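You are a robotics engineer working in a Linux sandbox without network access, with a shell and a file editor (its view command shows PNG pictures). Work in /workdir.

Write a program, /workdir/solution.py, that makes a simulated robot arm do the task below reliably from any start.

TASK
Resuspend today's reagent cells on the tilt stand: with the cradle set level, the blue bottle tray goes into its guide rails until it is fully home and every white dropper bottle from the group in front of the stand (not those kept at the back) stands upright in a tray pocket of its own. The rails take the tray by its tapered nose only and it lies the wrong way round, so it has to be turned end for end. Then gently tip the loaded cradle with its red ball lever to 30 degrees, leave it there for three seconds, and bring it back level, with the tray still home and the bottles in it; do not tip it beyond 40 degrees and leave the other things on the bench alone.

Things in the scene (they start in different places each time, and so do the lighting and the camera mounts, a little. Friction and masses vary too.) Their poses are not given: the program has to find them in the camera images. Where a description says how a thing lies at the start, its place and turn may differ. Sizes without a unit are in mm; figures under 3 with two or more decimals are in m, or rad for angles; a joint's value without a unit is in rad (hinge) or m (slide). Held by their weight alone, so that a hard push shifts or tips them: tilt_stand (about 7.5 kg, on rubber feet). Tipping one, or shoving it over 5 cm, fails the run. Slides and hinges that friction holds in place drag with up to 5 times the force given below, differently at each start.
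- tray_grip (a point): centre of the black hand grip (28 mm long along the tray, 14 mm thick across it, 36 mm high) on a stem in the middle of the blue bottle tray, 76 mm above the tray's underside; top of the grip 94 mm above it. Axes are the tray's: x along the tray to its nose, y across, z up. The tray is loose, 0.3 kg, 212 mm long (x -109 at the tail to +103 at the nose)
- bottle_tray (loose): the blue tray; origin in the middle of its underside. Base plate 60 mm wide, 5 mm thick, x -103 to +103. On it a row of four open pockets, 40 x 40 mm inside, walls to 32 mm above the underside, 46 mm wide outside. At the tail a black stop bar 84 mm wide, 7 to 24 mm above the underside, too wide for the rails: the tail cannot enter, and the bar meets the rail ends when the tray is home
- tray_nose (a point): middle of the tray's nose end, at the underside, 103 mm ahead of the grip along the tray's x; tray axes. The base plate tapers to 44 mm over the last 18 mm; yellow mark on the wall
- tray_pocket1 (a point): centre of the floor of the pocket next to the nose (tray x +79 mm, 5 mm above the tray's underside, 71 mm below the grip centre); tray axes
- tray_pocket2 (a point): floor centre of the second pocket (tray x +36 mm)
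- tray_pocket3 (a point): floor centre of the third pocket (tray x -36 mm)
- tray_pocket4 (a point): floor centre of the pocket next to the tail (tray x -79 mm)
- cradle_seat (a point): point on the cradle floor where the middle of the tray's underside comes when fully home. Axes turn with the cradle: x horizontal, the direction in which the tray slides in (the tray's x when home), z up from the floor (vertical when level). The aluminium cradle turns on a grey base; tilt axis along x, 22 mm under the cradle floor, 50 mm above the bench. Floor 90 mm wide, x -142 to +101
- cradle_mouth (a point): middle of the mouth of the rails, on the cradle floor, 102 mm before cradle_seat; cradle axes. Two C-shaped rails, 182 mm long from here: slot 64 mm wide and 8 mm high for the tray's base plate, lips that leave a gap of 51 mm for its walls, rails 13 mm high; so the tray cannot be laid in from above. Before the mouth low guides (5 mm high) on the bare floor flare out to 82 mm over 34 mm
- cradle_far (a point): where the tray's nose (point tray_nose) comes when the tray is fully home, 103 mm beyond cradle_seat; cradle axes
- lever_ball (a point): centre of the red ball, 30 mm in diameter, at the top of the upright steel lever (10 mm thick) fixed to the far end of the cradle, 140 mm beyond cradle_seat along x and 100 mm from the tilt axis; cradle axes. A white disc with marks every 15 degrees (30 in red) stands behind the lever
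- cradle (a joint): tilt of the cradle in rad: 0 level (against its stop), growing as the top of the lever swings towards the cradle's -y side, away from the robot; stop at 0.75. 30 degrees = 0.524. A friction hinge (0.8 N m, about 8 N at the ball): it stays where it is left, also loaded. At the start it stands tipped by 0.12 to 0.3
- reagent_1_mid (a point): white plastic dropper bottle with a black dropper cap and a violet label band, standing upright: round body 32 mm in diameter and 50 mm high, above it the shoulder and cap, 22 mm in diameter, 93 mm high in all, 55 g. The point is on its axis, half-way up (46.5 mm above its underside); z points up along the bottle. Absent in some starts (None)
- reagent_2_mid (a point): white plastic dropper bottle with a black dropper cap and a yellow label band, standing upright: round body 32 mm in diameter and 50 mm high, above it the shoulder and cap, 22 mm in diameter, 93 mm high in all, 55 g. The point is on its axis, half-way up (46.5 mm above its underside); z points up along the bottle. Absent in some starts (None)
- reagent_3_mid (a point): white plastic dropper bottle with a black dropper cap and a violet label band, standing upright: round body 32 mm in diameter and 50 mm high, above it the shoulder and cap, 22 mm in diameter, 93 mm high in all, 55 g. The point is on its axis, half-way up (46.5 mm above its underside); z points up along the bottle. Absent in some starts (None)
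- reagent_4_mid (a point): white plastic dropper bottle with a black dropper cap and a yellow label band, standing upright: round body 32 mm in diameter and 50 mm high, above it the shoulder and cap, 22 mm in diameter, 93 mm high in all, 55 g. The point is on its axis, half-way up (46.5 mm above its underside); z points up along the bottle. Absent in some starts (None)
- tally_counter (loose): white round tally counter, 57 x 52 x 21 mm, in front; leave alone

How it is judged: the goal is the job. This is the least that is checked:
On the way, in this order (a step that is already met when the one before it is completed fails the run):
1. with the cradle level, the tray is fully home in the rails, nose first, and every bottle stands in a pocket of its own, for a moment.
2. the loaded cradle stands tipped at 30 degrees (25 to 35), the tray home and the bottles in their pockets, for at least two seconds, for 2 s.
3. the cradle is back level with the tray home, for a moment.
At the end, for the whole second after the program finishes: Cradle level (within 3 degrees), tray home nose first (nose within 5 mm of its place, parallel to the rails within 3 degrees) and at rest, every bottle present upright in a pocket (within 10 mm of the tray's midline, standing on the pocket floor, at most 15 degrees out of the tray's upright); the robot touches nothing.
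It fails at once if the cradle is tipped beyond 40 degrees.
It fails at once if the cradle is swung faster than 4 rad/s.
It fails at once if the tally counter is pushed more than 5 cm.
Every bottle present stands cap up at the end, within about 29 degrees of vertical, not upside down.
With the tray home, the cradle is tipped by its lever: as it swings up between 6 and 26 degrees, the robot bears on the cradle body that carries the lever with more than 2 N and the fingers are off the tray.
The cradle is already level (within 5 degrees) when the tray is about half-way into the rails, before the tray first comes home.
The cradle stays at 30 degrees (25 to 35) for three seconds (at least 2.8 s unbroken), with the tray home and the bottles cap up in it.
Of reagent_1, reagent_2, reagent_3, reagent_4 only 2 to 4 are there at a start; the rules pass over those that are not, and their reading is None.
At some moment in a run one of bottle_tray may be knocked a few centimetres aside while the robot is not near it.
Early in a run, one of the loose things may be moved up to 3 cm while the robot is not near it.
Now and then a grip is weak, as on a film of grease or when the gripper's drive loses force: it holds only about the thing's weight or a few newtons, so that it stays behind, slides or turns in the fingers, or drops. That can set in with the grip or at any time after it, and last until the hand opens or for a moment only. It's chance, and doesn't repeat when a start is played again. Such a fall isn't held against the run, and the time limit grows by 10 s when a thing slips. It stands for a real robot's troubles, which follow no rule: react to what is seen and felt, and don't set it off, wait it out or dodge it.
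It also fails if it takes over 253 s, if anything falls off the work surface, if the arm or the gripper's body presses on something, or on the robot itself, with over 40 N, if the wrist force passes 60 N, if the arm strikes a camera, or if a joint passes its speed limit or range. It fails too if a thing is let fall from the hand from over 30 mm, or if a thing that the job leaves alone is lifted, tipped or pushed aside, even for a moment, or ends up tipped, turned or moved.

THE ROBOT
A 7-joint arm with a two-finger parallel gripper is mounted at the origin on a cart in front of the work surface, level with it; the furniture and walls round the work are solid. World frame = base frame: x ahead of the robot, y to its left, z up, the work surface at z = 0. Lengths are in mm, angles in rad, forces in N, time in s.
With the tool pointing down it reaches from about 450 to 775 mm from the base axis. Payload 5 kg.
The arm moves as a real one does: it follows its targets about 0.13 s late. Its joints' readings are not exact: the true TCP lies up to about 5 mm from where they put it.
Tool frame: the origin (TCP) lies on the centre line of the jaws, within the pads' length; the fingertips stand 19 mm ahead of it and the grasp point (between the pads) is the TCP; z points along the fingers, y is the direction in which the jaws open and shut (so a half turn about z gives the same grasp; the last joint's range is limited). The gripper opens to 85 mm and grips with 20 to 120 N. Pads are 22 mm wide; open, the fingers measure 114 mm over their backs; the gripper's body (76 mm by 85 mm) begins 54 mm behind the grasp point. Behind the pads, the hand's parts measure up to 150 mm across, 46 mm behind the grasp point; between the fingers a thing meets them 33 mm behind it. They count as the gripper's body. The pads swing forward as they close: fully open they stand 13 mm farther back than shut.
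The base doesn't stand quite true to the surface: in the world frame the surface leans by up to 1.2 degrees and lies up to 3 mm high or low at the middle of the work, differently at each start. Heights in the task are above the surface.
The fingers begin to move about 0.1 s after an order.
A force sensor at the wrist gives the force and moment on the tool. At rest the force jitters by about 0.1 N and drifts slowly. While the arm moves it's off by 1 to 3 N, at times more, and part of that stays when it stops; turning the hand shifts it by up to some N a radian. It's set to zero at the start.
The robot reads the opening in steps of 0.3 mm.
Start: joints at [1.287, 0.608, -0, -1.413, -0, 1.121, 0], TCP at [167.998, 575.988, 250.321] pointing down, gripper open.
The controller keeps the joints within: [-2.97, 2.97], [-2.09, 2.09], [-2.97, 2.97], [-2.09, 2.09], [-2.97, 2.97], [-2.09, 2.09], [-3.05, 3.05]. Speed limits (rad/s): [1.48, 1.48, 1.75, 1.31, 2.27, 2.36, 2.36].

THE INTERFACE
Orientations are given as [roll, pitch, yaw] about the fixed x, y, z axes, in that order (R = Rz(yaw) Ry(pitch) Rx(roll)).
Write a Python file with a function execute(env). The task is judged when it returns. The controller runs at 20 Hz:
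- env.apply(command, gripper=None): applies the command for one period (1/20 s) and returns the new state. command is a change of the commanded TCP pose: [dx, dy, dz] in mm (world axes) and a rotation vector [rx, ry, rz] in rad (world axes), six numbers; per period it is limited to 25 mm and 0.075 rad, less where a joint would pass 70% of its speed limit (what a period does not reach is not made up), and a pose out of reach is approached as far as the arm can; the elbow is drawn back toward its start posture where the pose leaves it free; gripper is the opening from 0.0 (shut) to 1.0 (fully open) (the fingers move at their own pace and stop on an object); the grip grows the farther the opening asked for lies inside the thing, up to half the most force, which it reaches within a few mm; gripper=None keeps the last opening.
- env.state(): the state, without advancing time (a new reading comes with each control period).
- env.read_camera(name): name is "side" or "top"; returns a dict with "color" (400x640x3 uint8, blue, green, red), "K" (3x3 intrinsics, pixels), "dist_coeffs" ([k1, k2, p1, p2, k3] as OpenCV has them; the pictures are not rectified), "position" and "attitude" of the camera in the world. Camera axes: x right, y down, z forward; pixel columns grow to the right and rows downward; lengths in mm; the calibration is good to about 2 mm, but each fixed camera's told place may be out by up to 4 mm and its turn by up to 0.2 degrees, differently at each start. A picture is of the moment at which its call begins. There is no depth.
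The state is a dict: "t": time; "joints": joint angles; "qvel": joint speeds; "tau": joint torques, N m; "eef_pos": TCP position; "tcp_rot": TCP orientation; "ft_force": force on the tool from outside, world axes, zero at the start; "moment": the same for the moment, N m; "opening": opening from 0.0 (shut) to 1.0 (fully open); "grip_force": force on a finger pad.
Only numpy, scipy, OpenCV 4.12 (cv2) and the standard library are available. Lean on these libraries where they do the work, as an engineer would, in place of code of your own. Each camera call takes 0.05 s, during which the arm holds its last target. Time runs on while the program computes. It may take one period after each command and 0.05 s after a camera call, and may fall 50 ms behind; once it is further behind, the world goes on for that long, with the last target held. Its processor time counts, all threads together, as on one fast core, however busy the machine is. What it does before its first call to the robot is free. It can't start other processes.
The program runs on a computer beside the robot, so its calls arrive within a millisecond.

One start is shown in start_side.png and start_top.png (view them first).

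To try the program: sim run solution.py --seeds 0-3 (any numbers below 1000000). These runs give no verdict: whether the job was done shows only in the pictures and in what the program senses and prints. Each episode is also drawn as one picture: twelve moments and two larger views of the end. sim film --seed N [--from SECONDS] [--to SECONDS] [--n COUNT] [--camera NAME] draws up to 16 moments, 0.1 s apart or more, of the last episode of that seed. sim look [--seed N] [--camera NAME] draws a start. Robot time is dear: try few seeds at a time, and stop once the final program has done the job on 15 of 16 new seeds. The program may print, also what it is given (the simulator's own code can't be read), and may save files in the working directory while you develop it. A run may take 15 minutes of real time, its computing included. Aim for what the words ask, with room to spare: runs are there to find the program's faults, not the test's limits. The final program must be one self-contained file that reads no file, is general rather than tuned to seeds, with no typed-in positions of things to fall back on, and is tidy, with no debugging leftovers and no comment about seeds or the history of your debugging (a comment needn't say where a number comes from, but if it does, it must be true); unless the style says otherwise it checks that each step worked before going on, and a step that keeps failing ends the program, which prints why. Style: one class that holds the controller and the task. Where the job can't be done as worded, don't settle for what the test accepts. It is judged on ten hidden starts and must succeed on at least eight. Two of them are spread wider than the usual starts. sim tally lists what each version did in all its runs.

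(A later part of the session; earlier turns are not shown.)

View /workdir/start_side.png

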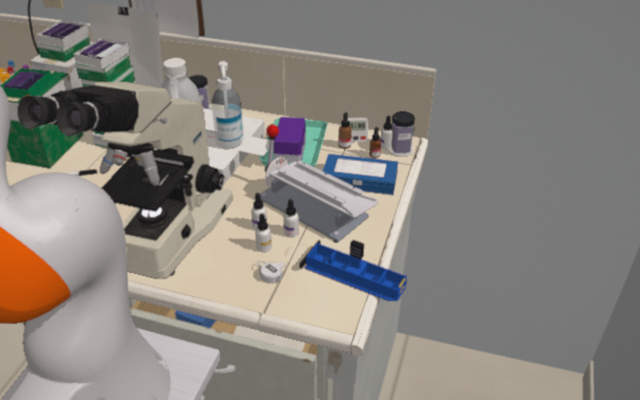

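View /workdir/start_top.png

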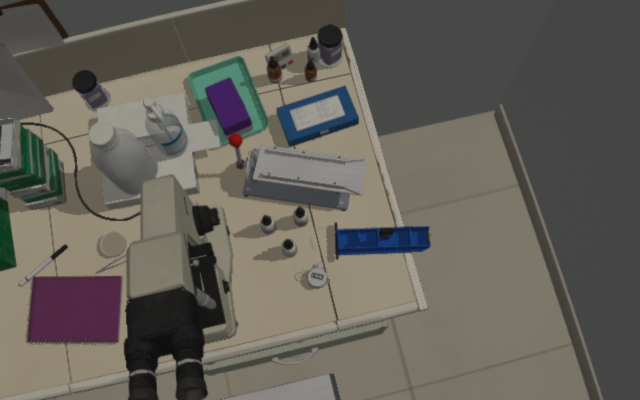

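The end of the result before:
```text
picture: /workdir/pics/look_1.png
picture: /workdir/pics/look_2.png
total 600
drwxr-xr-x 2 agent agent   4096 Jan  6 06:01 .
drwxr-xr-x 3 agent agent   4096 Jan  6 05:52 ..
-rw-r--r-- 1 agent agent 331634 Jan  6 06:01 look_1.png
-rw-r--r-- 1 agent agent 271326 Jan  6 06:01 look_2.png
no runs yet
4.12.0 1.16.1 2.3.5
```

```bash
cd /workdir; mkdir -p data dev; cat > dev/grab.py <<'E'
import numpy as np, pickle, time, os
def execute(env):
    d={'state':env.state()}
    for n in ('side','top'):
        d[n]=[env.read_camera(n) for _ in range(4)]
    k=int(abs(d['top'][0]['position'][0])*1000)%100000
    pickle.dump(d,open(f'/workdir/data/g_{k}.pkl','wb'))
    print(k, d['state'])
    for n in ('side','top'):
        print({a:b for a,b in d[n][0].items() if a!='color'})
E
sim run dev/grab.py --seeds 0-11; ls data pics
```

```text
seed 0: ran (1.7 s)
  peaks (forces smoothed over 0.04 s; joint_speed as a share of its limit): {'wrist_N': 0.03, 'joint_speed': 0.0}
  printed:
    12445 {'t': 0.0, 'joints': array([ 1.28699473e+00,  6.07797261e-01,  1.01578676e-05, -1.41319756e+00,
           -1.08148657e-08,  1.12058699e+00,  1.01222239e-05]), 'qvel': array([-0.00404356, -0.00193686, -0.00301302, -0.00025738,  0.00172924,
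            0.00624545,  0.00044155]), 'tau': array([-2.30848875e-01, -5.86341276e+01, -6.56369003e-01,  2.36723990e+01,
           -6.49542128e-01,  4.29225837e-02,  6.10350434e-03]), 'eef_pos': array([167.99688303, 575.99340053, 250.32361685]), 'tcp_rot': array([-3.14158686e+00, -1.08445195e-05,  1.28699295e+00]), 'ft_force': array([0., 0., 0.]), 'moment': array([-0.00263328, -0.0017033 , -0.00396087]), 'grip_force': 0.0, 'opening': 1.001592505854801}
    {'K': array([[647.92323992,   0.        , 316.58191487],
           [  0.        , 647.92323992, 190.24671446],
           [  0.        ,   0.        ,   1.        ]]), 'dist_coeffs': array([-0.09938836,  0.        ,  0.        ,  0.        ,  0.        ]), 'position': array([-528.52519642, -544.58515834,  917.07788476]), 'attitude': array([-2.22506298,  0.02793779, -1.32578394])}
    {'K': array([[624.27023154,   0.        , 325.59881427],
           [  0.        , 624.27023154, 202.82916484],
           [  0.        ,   0.        ,   1.        ]]), 'dist_coeffs': array([-0.13381024,  0.        ,  0.        ,  0.        ,  0.        ]), 'position': array([ 112.4456889 , -163.24521169, 1367.62171201]), 'attitude': array([-2.83674936,  0.00874146, -1.79278826])}
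seed 1: ran (1.7 s)
  peaks (forces smoothed over 0.04 s; joint_speed as a share of its limit): {'wrist_N': 0.05, 'joint_speed': 0.0}
  printed:
    36806 {'t': 0.0, 'joints': array([ 1.28700113e+00,  6.07803077e-01,  1.16573093e-06, -1.41320401e+00,
            1.80981807e-06,  1.12060392e+00, -2.70187202e-06]), 'qvel': array([-0.00321936,  0.00020398,  0.00411857,  0.00406433,  0.0024525 ,
            0.00353693,  0.00178131]), 'tau': array([-9.35547240e-01, -5.80554389e+01, -9.77151600e-01,  2.39137894e+01,
           -6.78712689e-01, -5.01576969e-05,  6.13038585e-03]), 'eef_pos': array([167.99521963, 575.98522187, 250.31780463]), 'tcp_rot': array([-3.14159036e+00,  1.83555128e-05,  1.28700400e+00]), 'ft_force': array([0., 0., 0.]), 'moment': array([ 0.00390862, -0.00894275,  0.0026458 ]), 'grip_force': 0.0, 'opening': 1.001592505854801}
    {'K': array([[647.92323992,   0.        , 316.58191487],
           [  0.        , 647.92323992, 190.24671446],
           [  0.        ,   0.        ,   1.        ]]), 'dist_coeffs': array([-0.09938836,  0.        ,  0.        ,  0.        ,  0.        ]), 'position': array([-495.59856737, -528.12250824,  956.8132878 ]), 'attitude': array([-2.27501286,  0.00987483, -1.32678403])}
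    {'K': array([[624.27023154,   0.        , 325.59881427],
           [  0.        , 624.27023154, 202.82916484],
           [  0.        ,   0.        ,   1.        ]]), 'dist_coeffs': array([-0.13381024,  0.        ,  0.        ,  0.        ,  0.        ]), 'position': array([ 136.80644579, -157.97996862, 1366.63233112]), 'attitude': array([-2.87160091e+00,  1.35108659e-03, -1.86457508e+00])}
seed 2: ran (1.7 s)
  peaks (forces smoothed over 0.04 s; joint_speed as a share of its limit): {'wrist_N': 0.03, 'joint_speed': 0.0}
  printed:
    93859 {'t': 0.0, 'joints': array([ 1.28700972e+00,  6.07803343e-01,  5.43956089e-06, -1.41319823e+00,
           -5.24130152e-06,  1.12060904e+00,  1.53198980e-06]), 'qvel': array([ 0.00255682,  0.00139153,  0.00214056, -0.00250096,  0.00179362,
            0.00178212,  0.00054183]), 'tau': array([-5.97746869e-02, -5.87608334e+01, -5.84035409e-01,  2.36172376e+01,
           -6.39000658e-01,  5.36678231e-02, -1.02373871e-03]), 'eef_pos': array([167.99002661, 575.98794501, 250.31972498]), 'tcp_rot': array([3.14159104e+00, 1.79641850e-05, 1.28701494e+00]), 'ft_force': array([0., 0., 0.]), 'moment': array([ 0.00098437,  0.00513554, -0.00279701]), 'grip_force': 0.0, 'opening': 1.001592505854801}
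    {'K': array([[647.92323992,   0.        , 316.58191487],
           [  0.        , 647.92323992, 190.24671446],
           [  0.        ,   0.        ,   1.        ]]), 'dist_coeffs': array([-0.09938836,  0.        ,  0.        ,  0.        ,  0.        ]), 'position': array([-510.06632446, -548.3610809 ,  926.79826343]), 'attitude': array([-2.21997147,  0.03123016, -1.2992073 ])}
    {'K': array([[624.27023154,   0.        , 325.59881427],
           [  0.        , 624.27023154, 202.82916484],
           [  0.        ,   0.        ,   1.        ]]), 'dist_coeffs': array([-0.13381024,  0.        ,  0.        ,  0.        ,  0.        ]), 'position': array([  93.85957902, -185.28819476, 1386.56581951]), 'attitude': array([-2.84268898,  0.02431727, -1.81974044])}
seed 3: ran (1.7 s)
  peaks (forces smoothed over 0.04 s; joint_speed as a share of its limit): {'wrist_N': 0.03, 'joint_speed': 0.0}
  printed:
    86864 {'t': 0.0, 'joints': array([ 1.28700362e+00,  6.07802162e-01, -1.11665851e-06, -1.41319897e+00,
            1.04376181e-05,  1.12060063e+00,  3.60774247e-06]), 'qvel': array([ 3.16055735e-04,  2.36540856e-03, -6.02422457e-04, -1.45240106e-03,
           -2.31043379e-04, -1.92395229e-03,  5.61920367e-05]), 'tau': array([ 9.94256634e-01, -5.86410816e+01, -7.84765018e-02,  2.36553805e+01,
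           -5.95395201e-01,  4.89106682e-02,  7.44011493e-03]), 'eef_pos': array([167.9938402 , 575.98907853, 250.32016953]), 'tcp_rot': array([-3.14158389e+00,  9.10142626e-06,  1.28699455e+00]), 'ft_force': array([0., 0., 0.]), 'moment': array([-0.00260136, -0.00361636, -0.00553004]), 'grip_force': 0.0, 'opening': 1.001592505854801}
    {'K': array([[647.92323992,   0.        , 316.58191487],
           [  0.        , 647.92323992, 190.24671446],
           [  0.        ,   0.        ,   1.        ]]), 'dist_coeffs': array([-0.09938836,  0.        ,  0.        ,  0.        ,  0.        ]), 'position': array([-547.4236873 , -544.08691559,  906.81402291]), 'attitude': array([-2.21292137, -0.02558159, -1.27276622])}
    {'K': array([[624.27023154,   0.        , 325.59881427],
           [  0.        , 624.27023154, 202.82916484],
           [  0.        ,   0.        ,   1.        ]]), 'dist_coeffs': array([-0.13381024,  0.        ,  0.        ,  0.        ,  0.        ]), 'position': array([  86.86419933, -174.52707375, 1373.1766926 ]), 'attitude': array([-2.83439476,  0.01095846, -1.79445735])}
seed 4: ran (1.7 s)
  peaks (forces smoothed over 0.04 s; joint_speed as a share of its limit): {'wrist_N': 0.03, 'joint_speed': 0.0}
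  printed:
    31997 {'t': 0.0, 'joints': array([ 1.28700277e+00,  6.07803379e-01,  3.53610113e-06, -1.41319376e+00,
            3.18298358e-06,  1.12060023e+00, -1.02432535e-05]), 'qvel': array([-0.00140982, -0.00174757, -0.00183893,  0.00025015,  0.00109369,
           -0.00117062, -0.00025343]), 'tau': array([-6.23678058e-01, -5.80380923e+01, -8.37391953e-01,  2.39228505e+01,
           -6.73194940e-01,  4.10743142e-03, -2.63644691e-03]), 'eef_pos': array([167.99426518, 575.99139767, 250.32131646]), 'tcp_rot': array([-3.14158777e+00,  4.71346717e-06,  1.28701453e+00]), 'ft_force': array([0., 0., 0.]), 'moment': array([ 0.0102716 , -0.00737749,  0.01103052]), 'grip_force': 0.0, 'opening': 1.001592505854801}
    {'K': array([[647.92323992,   0.        , 316.58191487],
           [  0.        , 647.92323992, 190.24671446],
           [  0.        ,   0.        ,   1.        ]]), 'dist_coeffs': array([-0.09938836,  0.        ,  0.        ,  0.        ,  0.        ]), 'position': array([-511.04764921, -523.85491732,  956.45439813]), 'attitude': array([-2.24349564, -0.01803281, -1.30965376])}
    {'K': array([[624.27023154,   0.        , 325.59881427],
           [  0.        , 624.27023154, 202.82916484],
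           [  0.        ,   0.        ,   1.        ]]), 'dist_coeffs': array([-0.13381024,  0.        ,  0.        ,  0.        ,  0.        ]), 'position': array([ 131.99746509, -156.17283854, 1365.24630871]), 'attitude': array([-2.84152680e+00,  1.28333332e-03, -1.84631574e+00])}
seed 5: ran (1.7 s)
  peaks (forces smoothed over 0.04 s; joint_speed as a share of its limit): {'wrist_N': 0.03, 'joint_speed': 0.0}
  printed:
    90311 {'t': 0.0, 'joints': array([ 1.28700404e+00,  6.07796497e-01,  1.92350851e-06, -1.41320875e+00,
            4.28963364e-06,  1.12059214e+00, -1.22974896e-05]), 'qvel': array([-0.00191205, -0.00333416,  0.00109976, -0.0002806 ,  0.00153004,
           -0.00496729, -0.0022285 ]), 'tau': array([-3.26522426e-01, -5.88365360e+01, -7.08459094e-01,  2.35770571e+01,
           -6.54551478e-01,  5.76803276e-02,  8.82477636e-03]), 'eef_pos': array([167.99306124, 575.98780009, 250.32004519]), 'tcp_rot': array([-3.14158769e+00,  4.73421433e-06,  1.28701605e+00]), 'ft_force': array([0., 0., 0.]), 'moment': array([-0.00086807,  0.00232354,  0.00372466]), 'grip_force': 0.0, 'opening': 1.001592505854801}
    {'K': array([[647.92323992,   0.        , 316.58191487],
           [  0.        , 647.92323992, 190.24671446],
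           [  0.        ,   0.        ,   1.        ]]), 'dist_coeffs': array([-0.09938836,  0.        ,  0.        ,  0.        ,  0.        ]), 'position': array([-498.92013624, -555.00423915,  919.40157901]), 'attitude': array([-2.23779345,  0.03425077, -1.28567294])}
    {'K': array([[624.27023154,   0.        , 325.59881427],
           [  0.        , 624.27023154, 202.82916484],
           [  0.        ,   0.        ,   1.        ]]), 'dist_coeffs': array([-0.13381024,  0.        ,  0.        ,  0.        ,  0.        ]), 'position': array([  90.31186999, -184.28383512, 1388.40594284]), 'attitude': array([-2.83254014,  0.02134407, -1.81502274])}
seed 6: ran (1.7 s)
  peaks (forces smoothed over 0.04 s; joint_speed as a share of its limit): {'wrist_N': 0.03, 'joint_speed': 0.0}
  printed:
    18292 {'t': 0.0, 'joints': array([ 1.28699415e+00,  6.07795486e-01,  1.71571475e-06, -1.41320169e+00,
           -7.25727621e-06,  1.12060817e+00, -1.12761720e-06]), 'qvel': array([ 0.00021033, -0.00191528, -0.0013475 ,  0.00103314,  0.00059836,
           -0.00177466,  0.00033338]), 'tau': array([-8.73623457e-01, -5.82333668e+01, -9.58213002e-01,  2.38354224e+01,
           -6.86509103e-01,  1.52722740e-02,  1.36867231e-03]), 'eef_pos': array([168.00134062, 575.98416322, 250.3231952 ]), 'tcp_rot': array([3.14158710e+00, 1.26866872e-05, 1.28699984e+00]), 'ft_force': array([0., 0., 0.]), 'moment': array([0.00451893, 0.00164449, 0.00209591]), 'grip_force': 0.0, 'opening': 1.001592505854801}
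    {'K': array([[647.92323992,   0.        , 316.58191487],
           [  0.        , 647.92323992, 190.24671446],
           [  0.        ,   0.        ,   1.        ]]), 'dist_coeffs': array([-0.09938836,  0.        ,  0.        ,  0.        ,  0.        ]), 'position': array([-511.65340215, -544.59687088,  955.63767634]), 'attitude': array([-2.25053736,  0.00460391, -1.27959672])}
    {'K': array([[624.27023154,   0.        , 325.59881427],
           [  0.        , 624.27023154, 202.82916484],
           [  0.        ,   0.        ,   1.        ]]), 'dist_coeffs': array([-0.13381024,  0.        ,  0.        ,  0.        ,  0.        ]), 'position': array([ 118.29298061, -184.49206832, 1395.28910524]), 'attitude': array([-2.86257143, -0.00659553, -1.75042068])}
seed 7: ran (1.7 s)
  peaks (forces smoothed over 0.04 s; joint_speed as a share of its limit): {'wrist_N': 0.03, 'joint_speed': 0.0}
  printed:
    3329 {'t': 0.0, 'joints': array([ 1.28699657e+00,  6.07803580e-01,  2.86095907e-07, -1.41321126e+00,
            3.13256605e-06,  1.12059425e+00, -1.49573624e-06]), 'qvel': array([ 3.70698777e-06,  4.02041947e-04,  3.17809191e-03, -2.47203605e-03,
            1.27342258e-03,  1.28220584e-03, -1.49981183e-03]), 'tau': array([ 2.42576393e-01, -5.88977001e+01, -4.53964126e-01,  2.35664220e+01,
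           -6.29213849e-01,  5.68861110e-02,  6.62019580e-03]), 'eef_pos': array([167.99781778, 575.9838015 , 250.31489299]), 'tcp_rot': array([-3.14158967e+00,  1.64321328e-05,  1.28699693e+00]), 'ft_force': array([0., 0., 0.]), 'moment': array([-0.00551613,  0.00369407,  0.01000747]), 'grip_force': 0.0, 'opening': 1.001592505854801}
    {'K': array([[647.92323992,   0.        , 316.58191487],
           [  0.        , 647.92323992, 190.24671446],
           [  0.        ,   0.        ,   1.        ]]), 'dist_coeffs': array([-0.09938836,  0.        ,  0.        ,  0.        ,  0.        ]), 'position': array([-535.02738479, -569.17117861,  897.10800475]), 'attitude': array([-2.20307419, -0.00505115, -1.27316794])}
    {'K': array([[624.27023154,   0.        , 325.59881427],
           [  0.        , 624.27023154, 202.82916484],
           [  0.        ,   0.        ,   1.        ]]), 'dist_coeffs': array([-0.13381024,  0.        ,  0.        ,  0.        ,  0.        ]), 'position': array([ 103.32937029, -171.52577674, 1356.38242737]), 'attitude': array([-2.83976394,  0.026036  , -1.92281189])}
seed 8: ran (1.7 s)
  peaks (forces smoothed over 0.04 s; joint_speed as a share of its limit): {'wrist_N': 0.02, 'joint_speed': 0.0}
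  printed:
    98305 {'t': 0.0, 'joints': array([ 1.28700148e+00,  6.07799215e-01, -9.77114018e-06, -1.41319467e+00,
            7.46936721e-06,  1.12060995e+00,  4.65307634e-06]), 'qvel': array([ 1.69045237e-04,  2.29425816e-04, -3.47191206e-05,  1.48840207e-03,
            1.20507128e-03, -1.92191650e-03, -3.30865498e-03]), 'tau': array([-3.76322018e-01, -5.81504595e+01, -7.26193826e-01,  2.38707785e+01,
           -6.57618938e-01,  4.65638454e-03,  3.85132167e-04]), 'eef_pos': array([168.00031025, 575.98684233, 250.32348711]), 'tcp_rot': array([-3.14159151e+00,  1.11728466e-05,  1.28698555e+00]), 'ft_force': array([0., 0., 0.]), 'moment': array([-0.0011299 ,  0.00607727, -0.00646332]), 'grip_force': 0.0, 'opening': 1.001592505854801}
    {'K': array([[647.92323992,   0.        , 316.58191487],
           [  0.        , 647.92323992, 190.24671446],
           [  0.        ,   0.        ,   1.        ]]), 'dist_coeffs': array([-0.09938836,  0.        ,  0.        ,  0.        ,  0.        ]), 'position': array([-493.26870743, -523.59712658,  939.88023245]), 'attitude': array([-2.25413705,  0.01207017, -1.32332421])}
    {'K': array([[624.27023154,   0.        , 325.59881427],
           [  0.        , 624.27023154, 202.82916484],
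           [  0.        ,   0.        ,   1.        ]]), 'dist_coeffs': array([-0.13381024,  0.        ,  0.        ,  0.        ,  0.        ]), 'position': array([  98.30533103, -150.72827077, 1379.96548721]), 'attitude': array([-2.82867048,  0.00528382, -1.85577247])}
seed 9: ran (1.7 s)
  peaks (forces smoothed over 0.04 s; joint_speed as a share of its limit): {'wrist_N': 0.03, 'joint_speed': 0.0}
  printed:
    4759 {'t': 0.0, 'joints': array([ 1.28700937e+00,  6.07793976e-01,  1.18789261e-05, -1.41318682e+00,
           -7.04448649e-06,  1.12060487e+00,  1.30910955e-06]), 'qvel': array([-0.00094038,  0.00014688,  0.00053289, -0.00146958,  0.00034861,
            0.00048034,  0.0006982 ]), 'tau': array([-6.67642958e-01, -5.78981286e+01, -8.41345211e-01,  2.39790560e+01,
           -6.77625819e-01, -2.00493087e-02, -3.40265864e-03]), 'eef_pos': array([167.98930167, 575.9958459 , 250.32945449]), 'tcp_rot': array([-3.14159221e+00, -6.98189666e-06,  1.28702088e+00]), 'ft_force': array([0., 0., 0.]), 'moment': array([ 0.00214841,  0.00635103, -0.00036957]), 'grip_force': 0.0, 'opening': 1.001592505854801}
    {'K': array([[647.92323992,   0.        , 316.58191487],
           [  0.        , 647.92323992, 190.24671446],
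           [  0.        ,   0.        ,   1.        ]]), 'dist_coeffs': array([-0.09938836,  0.        ,  0.        ,  0.        ,  0.        ]), 'position': array([-497.16535155, -548.08330607,  939.54340435]), 'attitude': array([-2.24591013, -0.01449646, -1.26226744])}
    {'K': array([[624.27023154,   0.        , 325.59881427],
           [  0.        , 624.27023154, 202.82916484],
           [  0.        ,   0.        ,   1.        ]]), 'dist_coeffs': array([-0.13381024,  0.        ,  0.        ,  0.        ,  0.        ]), 'position': array([ 104.75996737, -156.43880066, 1387.60037434]), 'attitude': array([-2.84049825, -0.0133933 , -1.72912649])}
seed 10: ran (1.7 s)
  peaks (forces smoothed over 0.04 s; joint_speed as a share of its limit): {'wrist_N': 0.02, 'joint_speed': 0.0}
  printed:
    21214 {'t': 0.0, 'joints': array([ 1.28700105e+00,  6.07809811e-01,  1.66415194e-06, -1.41319425e+00,
            5.11303168e-06,  1.12059523e+00, -5.62803167e-06]), 'qvel': array([ 2.25378158e-03, -1.44068215e-03,  1.21131440e-03,  1.88596390e-05,
           -3.86321382e-05, -1.35048738e-03, -1.62448650e-03]), 'tau': array([-9.05627092e-01, -5.83739309e+01, -9.78787086e-01,  2.37679339e+01,
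           -6.76278964e-01,  2.59660650e-02, -3.40208725e-03]), 'eef_pos': array([167.99591771, 575.99140498, 250.31727776]), 'tcp_rot': array([-3.14158710e+00,  6.64564113e-06,  1.28700582e+00]), 'ft_force': array([0., 0., 0.]), 'moment': array([ 0.00629075, -0.00640083,  0.00512799]), 'grip_force': 0.0, 'opening': 1.001592505854801}
    {'K': array([[647.92323992,   0.        , 316.58191487],
           [  0.        , 647.92323992, 190.24671446],
           [  0.        ,   0.        ,   1.        ]]), 'dist_coeffs': array([-0.09938836,  0.        ,  0.        ,  0.        ,  0.        ]), 'position': array([-501.53438262, -522.83053024,  928.82045958]), 'attitude': array([-2.24190856, -0.00975107, -1.28798467])}
    {'K': array([[624.27023154,   0.        , 325.59881427],
           [  0.        , 624.27023154, 202.82916484],
           [  0.        ,   0.        ,   1.        ]]), 'dist_coeffs': array([-0.13381024,  0.        ,  0.        ,  0.        ,  0.        ]), 'position': array([ 121.21474355, -173.53689894, 1398.11141074]), 'attitude': array([-2.85357372,  0.01437432, -1.88538153])}
seed 11: ran (1.7 s)
  peaks (forces smoothed over 0.04 s; joint_speed as a share of its limit): {'wrist_N': 0.03, 'joint_speed': 0.0}
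  printed:
    81259 {'t': 0.0, 'joints': array([ 1.28700883e+00,  6.07801001e-01, -7.31212798e-06, -1.41321524e+00,
            5.10258604e-06,  1.12060940e+00, -9.75241008e-07]), 'qvel': array([-3.35225822e-03, -3.21327522e-03, -4.82977691e-04, -7.68012103e-04,
            3.03708807e-05, -1.82601101e-03, -2.94663774e-03]), 'tau': array([ 5.28965705e-01, -5.81227612e+01, -3.04038350e-01,  2.38905039e+01,
           -6.29160921e-01, -5.31610118e-03,  3.18076893e-03]), 'eef_pos': array([167.99270928, 575.97927527, 250.31500542]), 'tcp_rot': array([-3.14159224e+00,  3.29854780e-05,  1.28700158e+00]), 'ft_force': array([0., 0., 0.]), 'moment': array([ 0.00124726, -0.00936136, -0.00638759]), 'grip_force': 0.0, 'opening': 1.001592505854801}
    {'K': array([[647.92323992,   0.        , 316.58191487],
           [  0.        , 647.92323992, 190.24671446],
           [  0.        ,   0.        ,   1.        ]]), 'dist_coeffs': array([-0.09938836,  0.        ,  0.        ,  0.        ,  0.        ]), 'position': array([-531.40744722, -530.86113992,  911.31020796]), 'attitude': array([-2.2093702 , -0.02145276, -1.27081532])}
    {'K': array([[624.27023154,   0.        , 325.59881427],
           [  0.        , 624.27023154, 202.82916484],
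           [  0.        ,   0.        ,   1.        ]]), 'dist_coeffs': array([-0.13381024,  0.        ,  0.        ,  0.        ,  0.        ]), 'position': array([  81.2596552 , -152.98308322, 1351.47496613]), 'attitude': array([-2.80984662, -0.00907932, -1.76404659])}
12 run
data:
g_12445.pkl
g_18292.pkl
g_21214.pkl
g_31997.pkl
g_3329.pkl
g_36806.pkl
g_4759.pkl
g_81259.pkl
g_86864.pkl
g_90311.pkl
g_93859.pkl
g_98305.pkl

pics:
look_1.png
look_2.png
```

```bash
cd /workdir; i=0; for k in 12445 36806 93859 86864 31997 90311 18292 3329 98305 4759 21214 81259; do mv data/g_$k.pkl data/s$i.pkl; i=$((i+1)); done
cat > dev/common.py <<'E'
import numpy as np, cv2, pickle
from scipy.spatial.transform import Rotation as Rot
def load(i): return pickle.load(open(f'/workdir/data/s{i}.pkl','rb'))
def proj(c,P):
    R=Rot.from_euler('xyz',c['attitude']).as_matrix()
    q=(np.asarray(P,float)-c['position'])@R
    u=q[...,:2]/q[...,2:]; r=(u**2).sum(-1,keepdims=True)
    u=u*(1+c['dist_coeffs'][0]*r)
    return u*c['K'][0,0]+c['K'][:2,2]
def ortho(c,img,z,x0=350,x1=950,y0=-560,y1=140,s=1):
    X,Y=np.meshgrid(np.arange(x1,x0,-s),np.arange(y1,y0,-s),indexing='ij')
    uv=proj(c,np.stack([X,Y,X*0+z],-1)).astype(np.float32)
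    return cv2.remap(img,uv[...,0],uv[...,1],cv2.INTER_CUBIC)
def mean(l): return np.mean([c['color'] for c in l],0).round().astype(np.uint8)
E
cat > dev/v1.py <<'E'
from common import *
T=[]
for i in range(12):
    d=load(i); o=ortho(d['top'][0],mean(d['top']),20,s=1.4)
    for x in range(400,950,100): cv2.line(o,(0,int((950-x)/1.4)),(8,int((950-x)/1.4)),(0,255,0)); cv2.putText(o,str(x),(10,int((950-x)/1.4)),0,.4,(0,255,0))
    for y in range(-500,140,100): cv2.line(o,(int((140-y)/1.4),0),(int((140-y)/1.4),8),(0,255,0)); cv2.putText(o,str(y),(int((140-y)/1.4),20),0,.4,(0,255,0))
    T.append(o)
cv2.imwrite('/workdir/pics/a.png',np.vstack([np.hstack(T[i:i+4]) for i in (0,4,8)]))
d=load(0)
cv2.imwrite('/workdir/pics/b.png',cv2.resize(mean(d['top'])[110:310,200:450],None,fx=6,fy=6,interpolation=cv2.INTER_CUBIC))
cv2.imwrite('/workdir/pics/c.png',cv2.resize(mean(d['side'])[110:310,200:450],None,fx=6,fy=6,interpolation=cv2.INTER_CUBIC))
print(np.std([c['color'].astype(float) for c in d['top']],0).mean())
E
cd dev; python3 v1.py
```

View /workdir/pics/a.png

View /workdir/pics/b.png

View /workdir/pics/c.png

```text
0.2939237564448489
```

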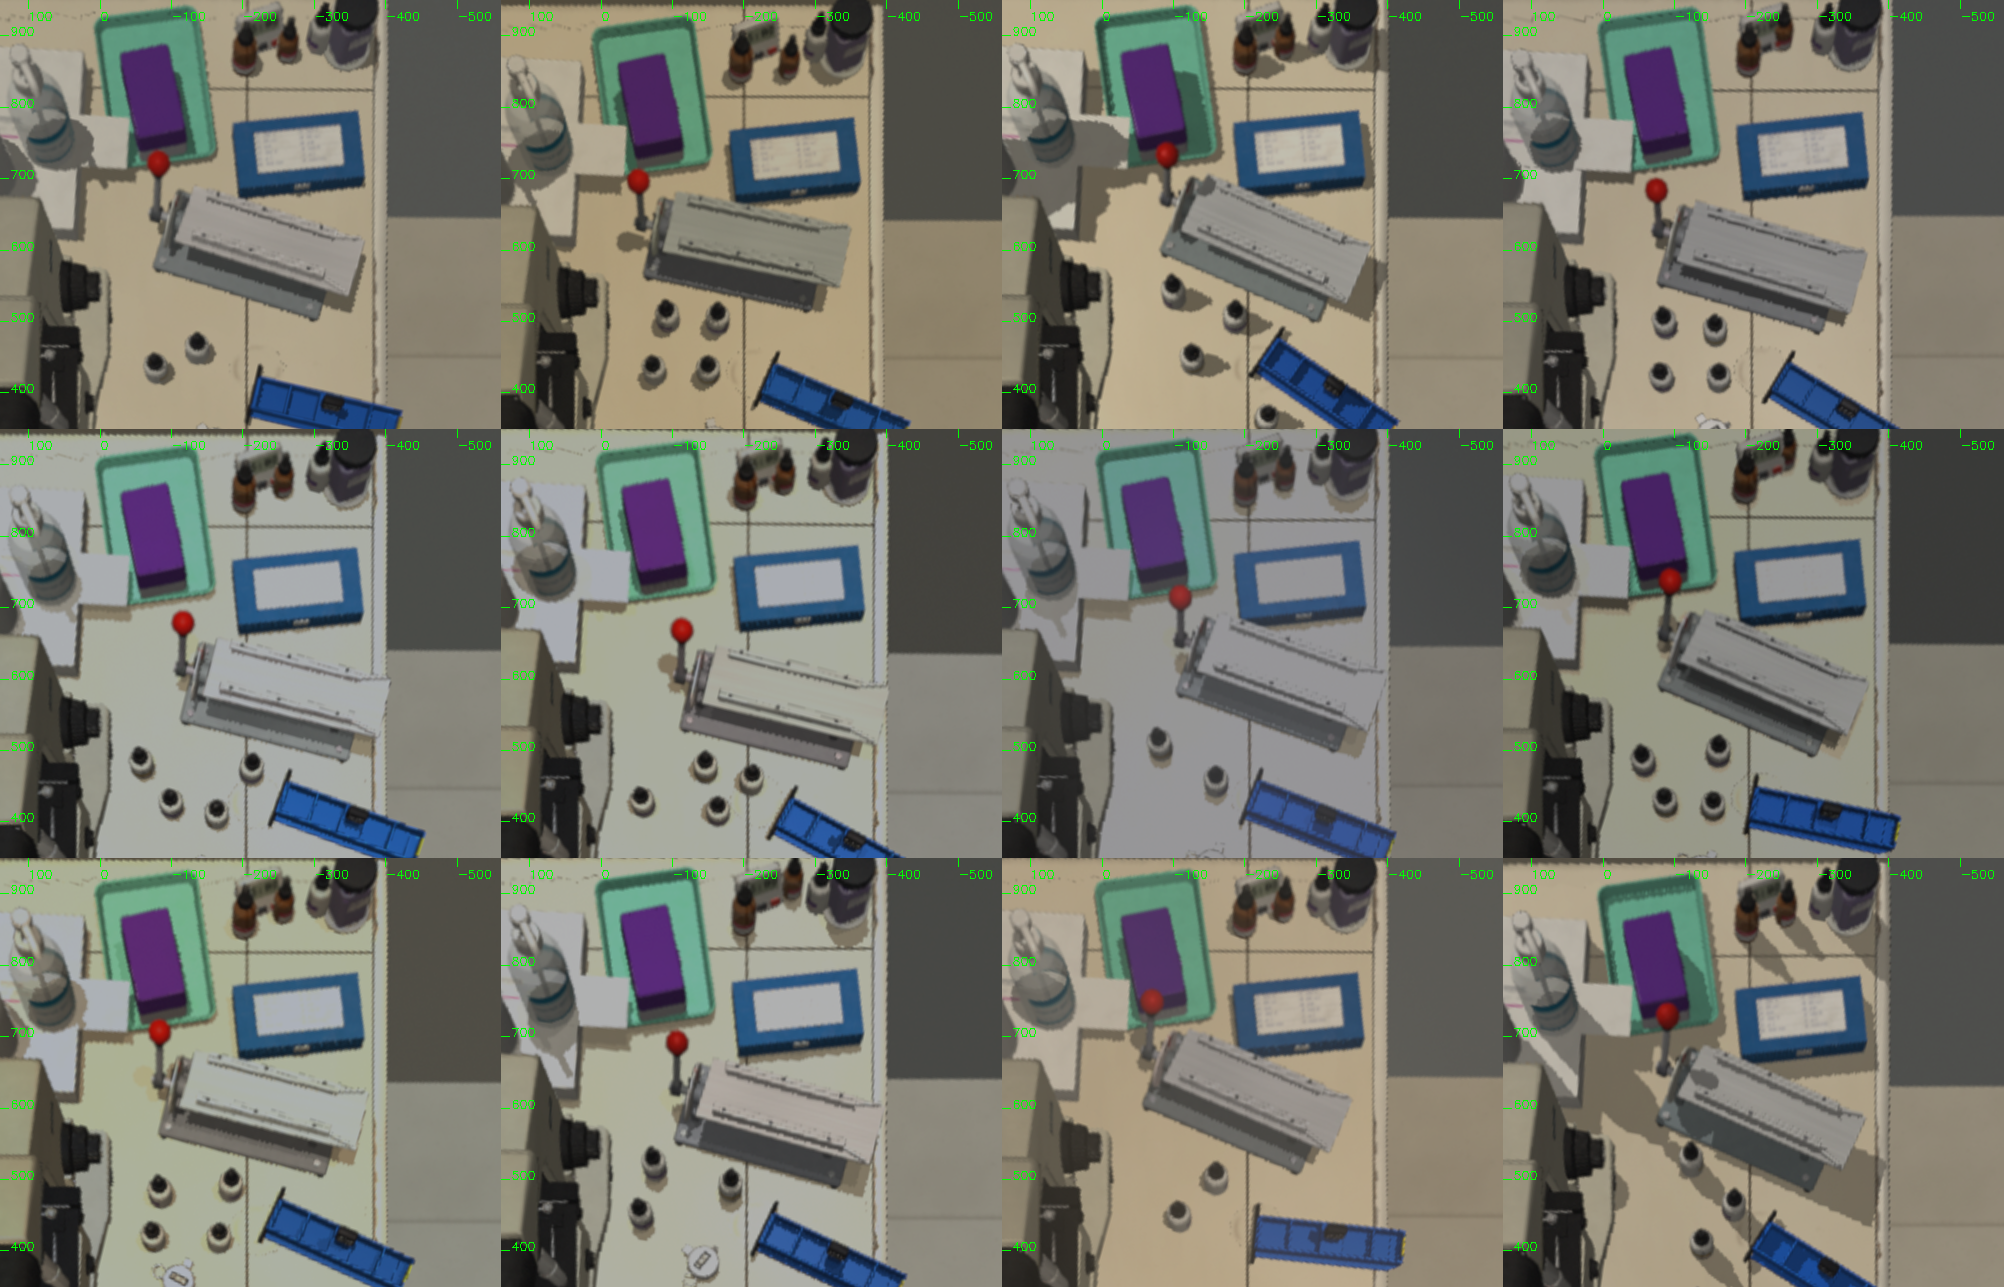

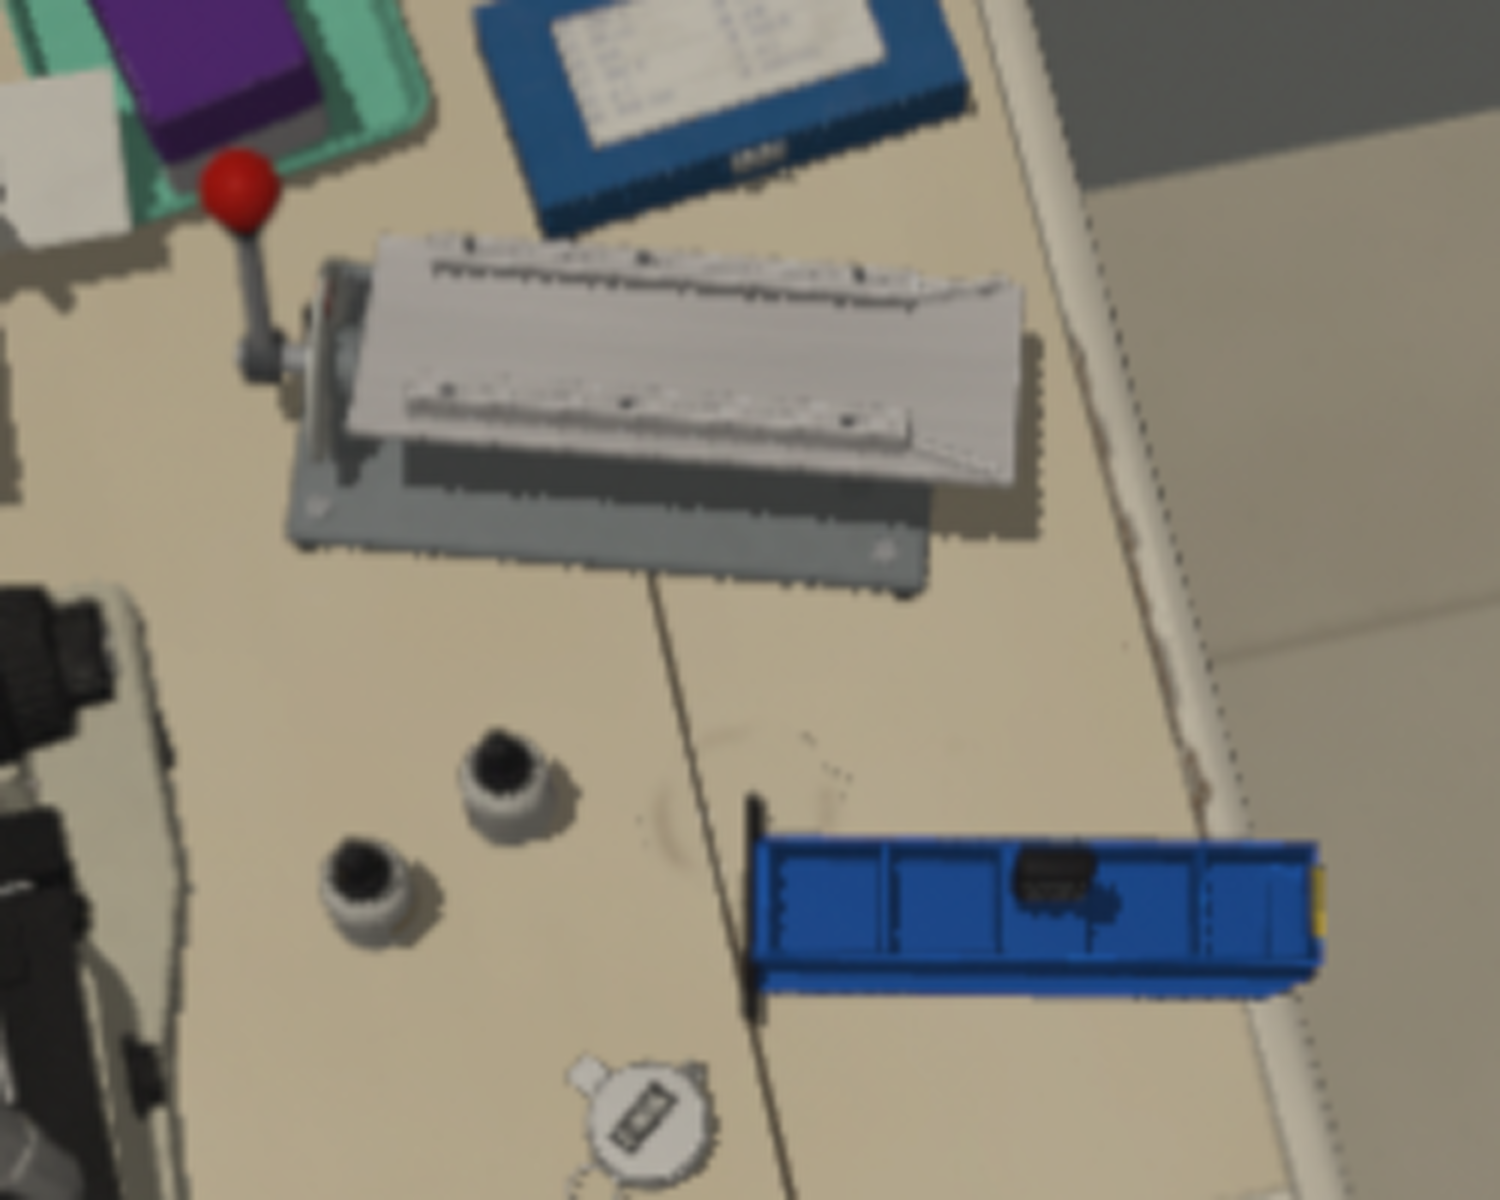

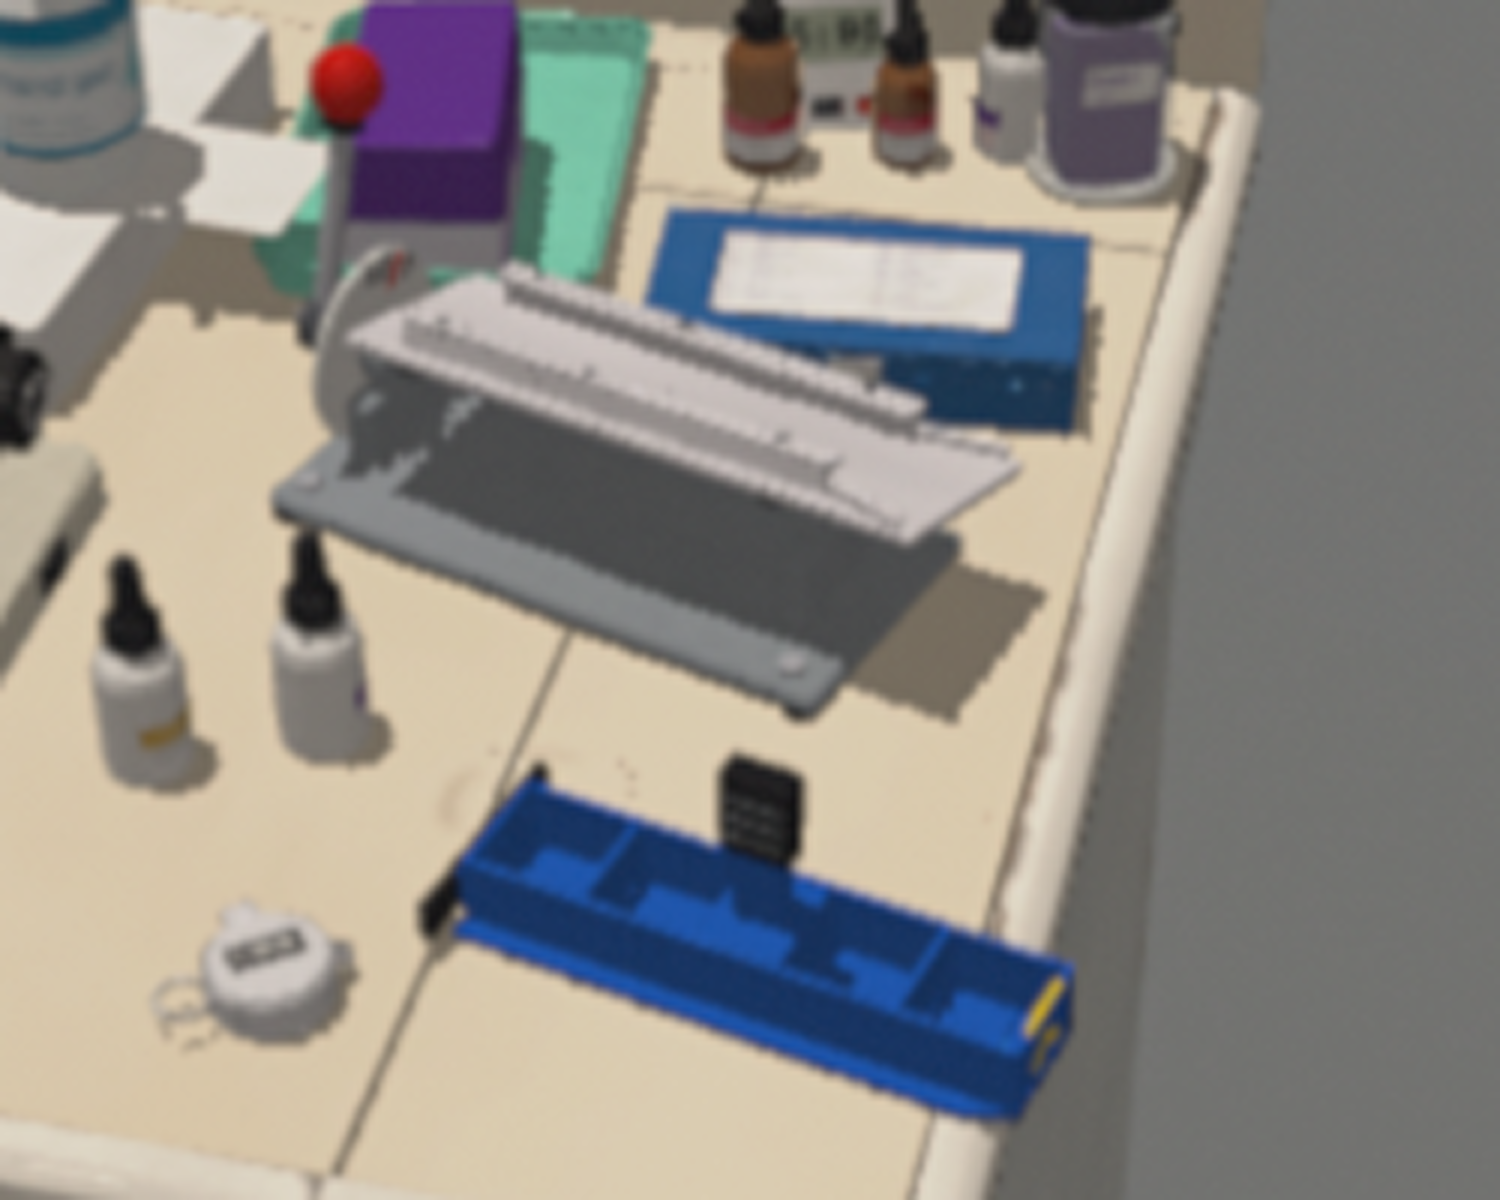

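```bash
cd /workdir/dev; cat > v2.py <<'E'
from common import *
d=load(0)
for n,f in (('top','b'),('side','c')):
    cv2.imwrite(f'/workdir/pics/{f}.png',cv2.resize(mean(d[n])[:,:450],None,fx=3.5,fy=3.5,interpolation=cv2.INTER_CUBIC))
E
python3 v2.py
```

View /workdir/pics/b.png

View /workdir/pics/c.png

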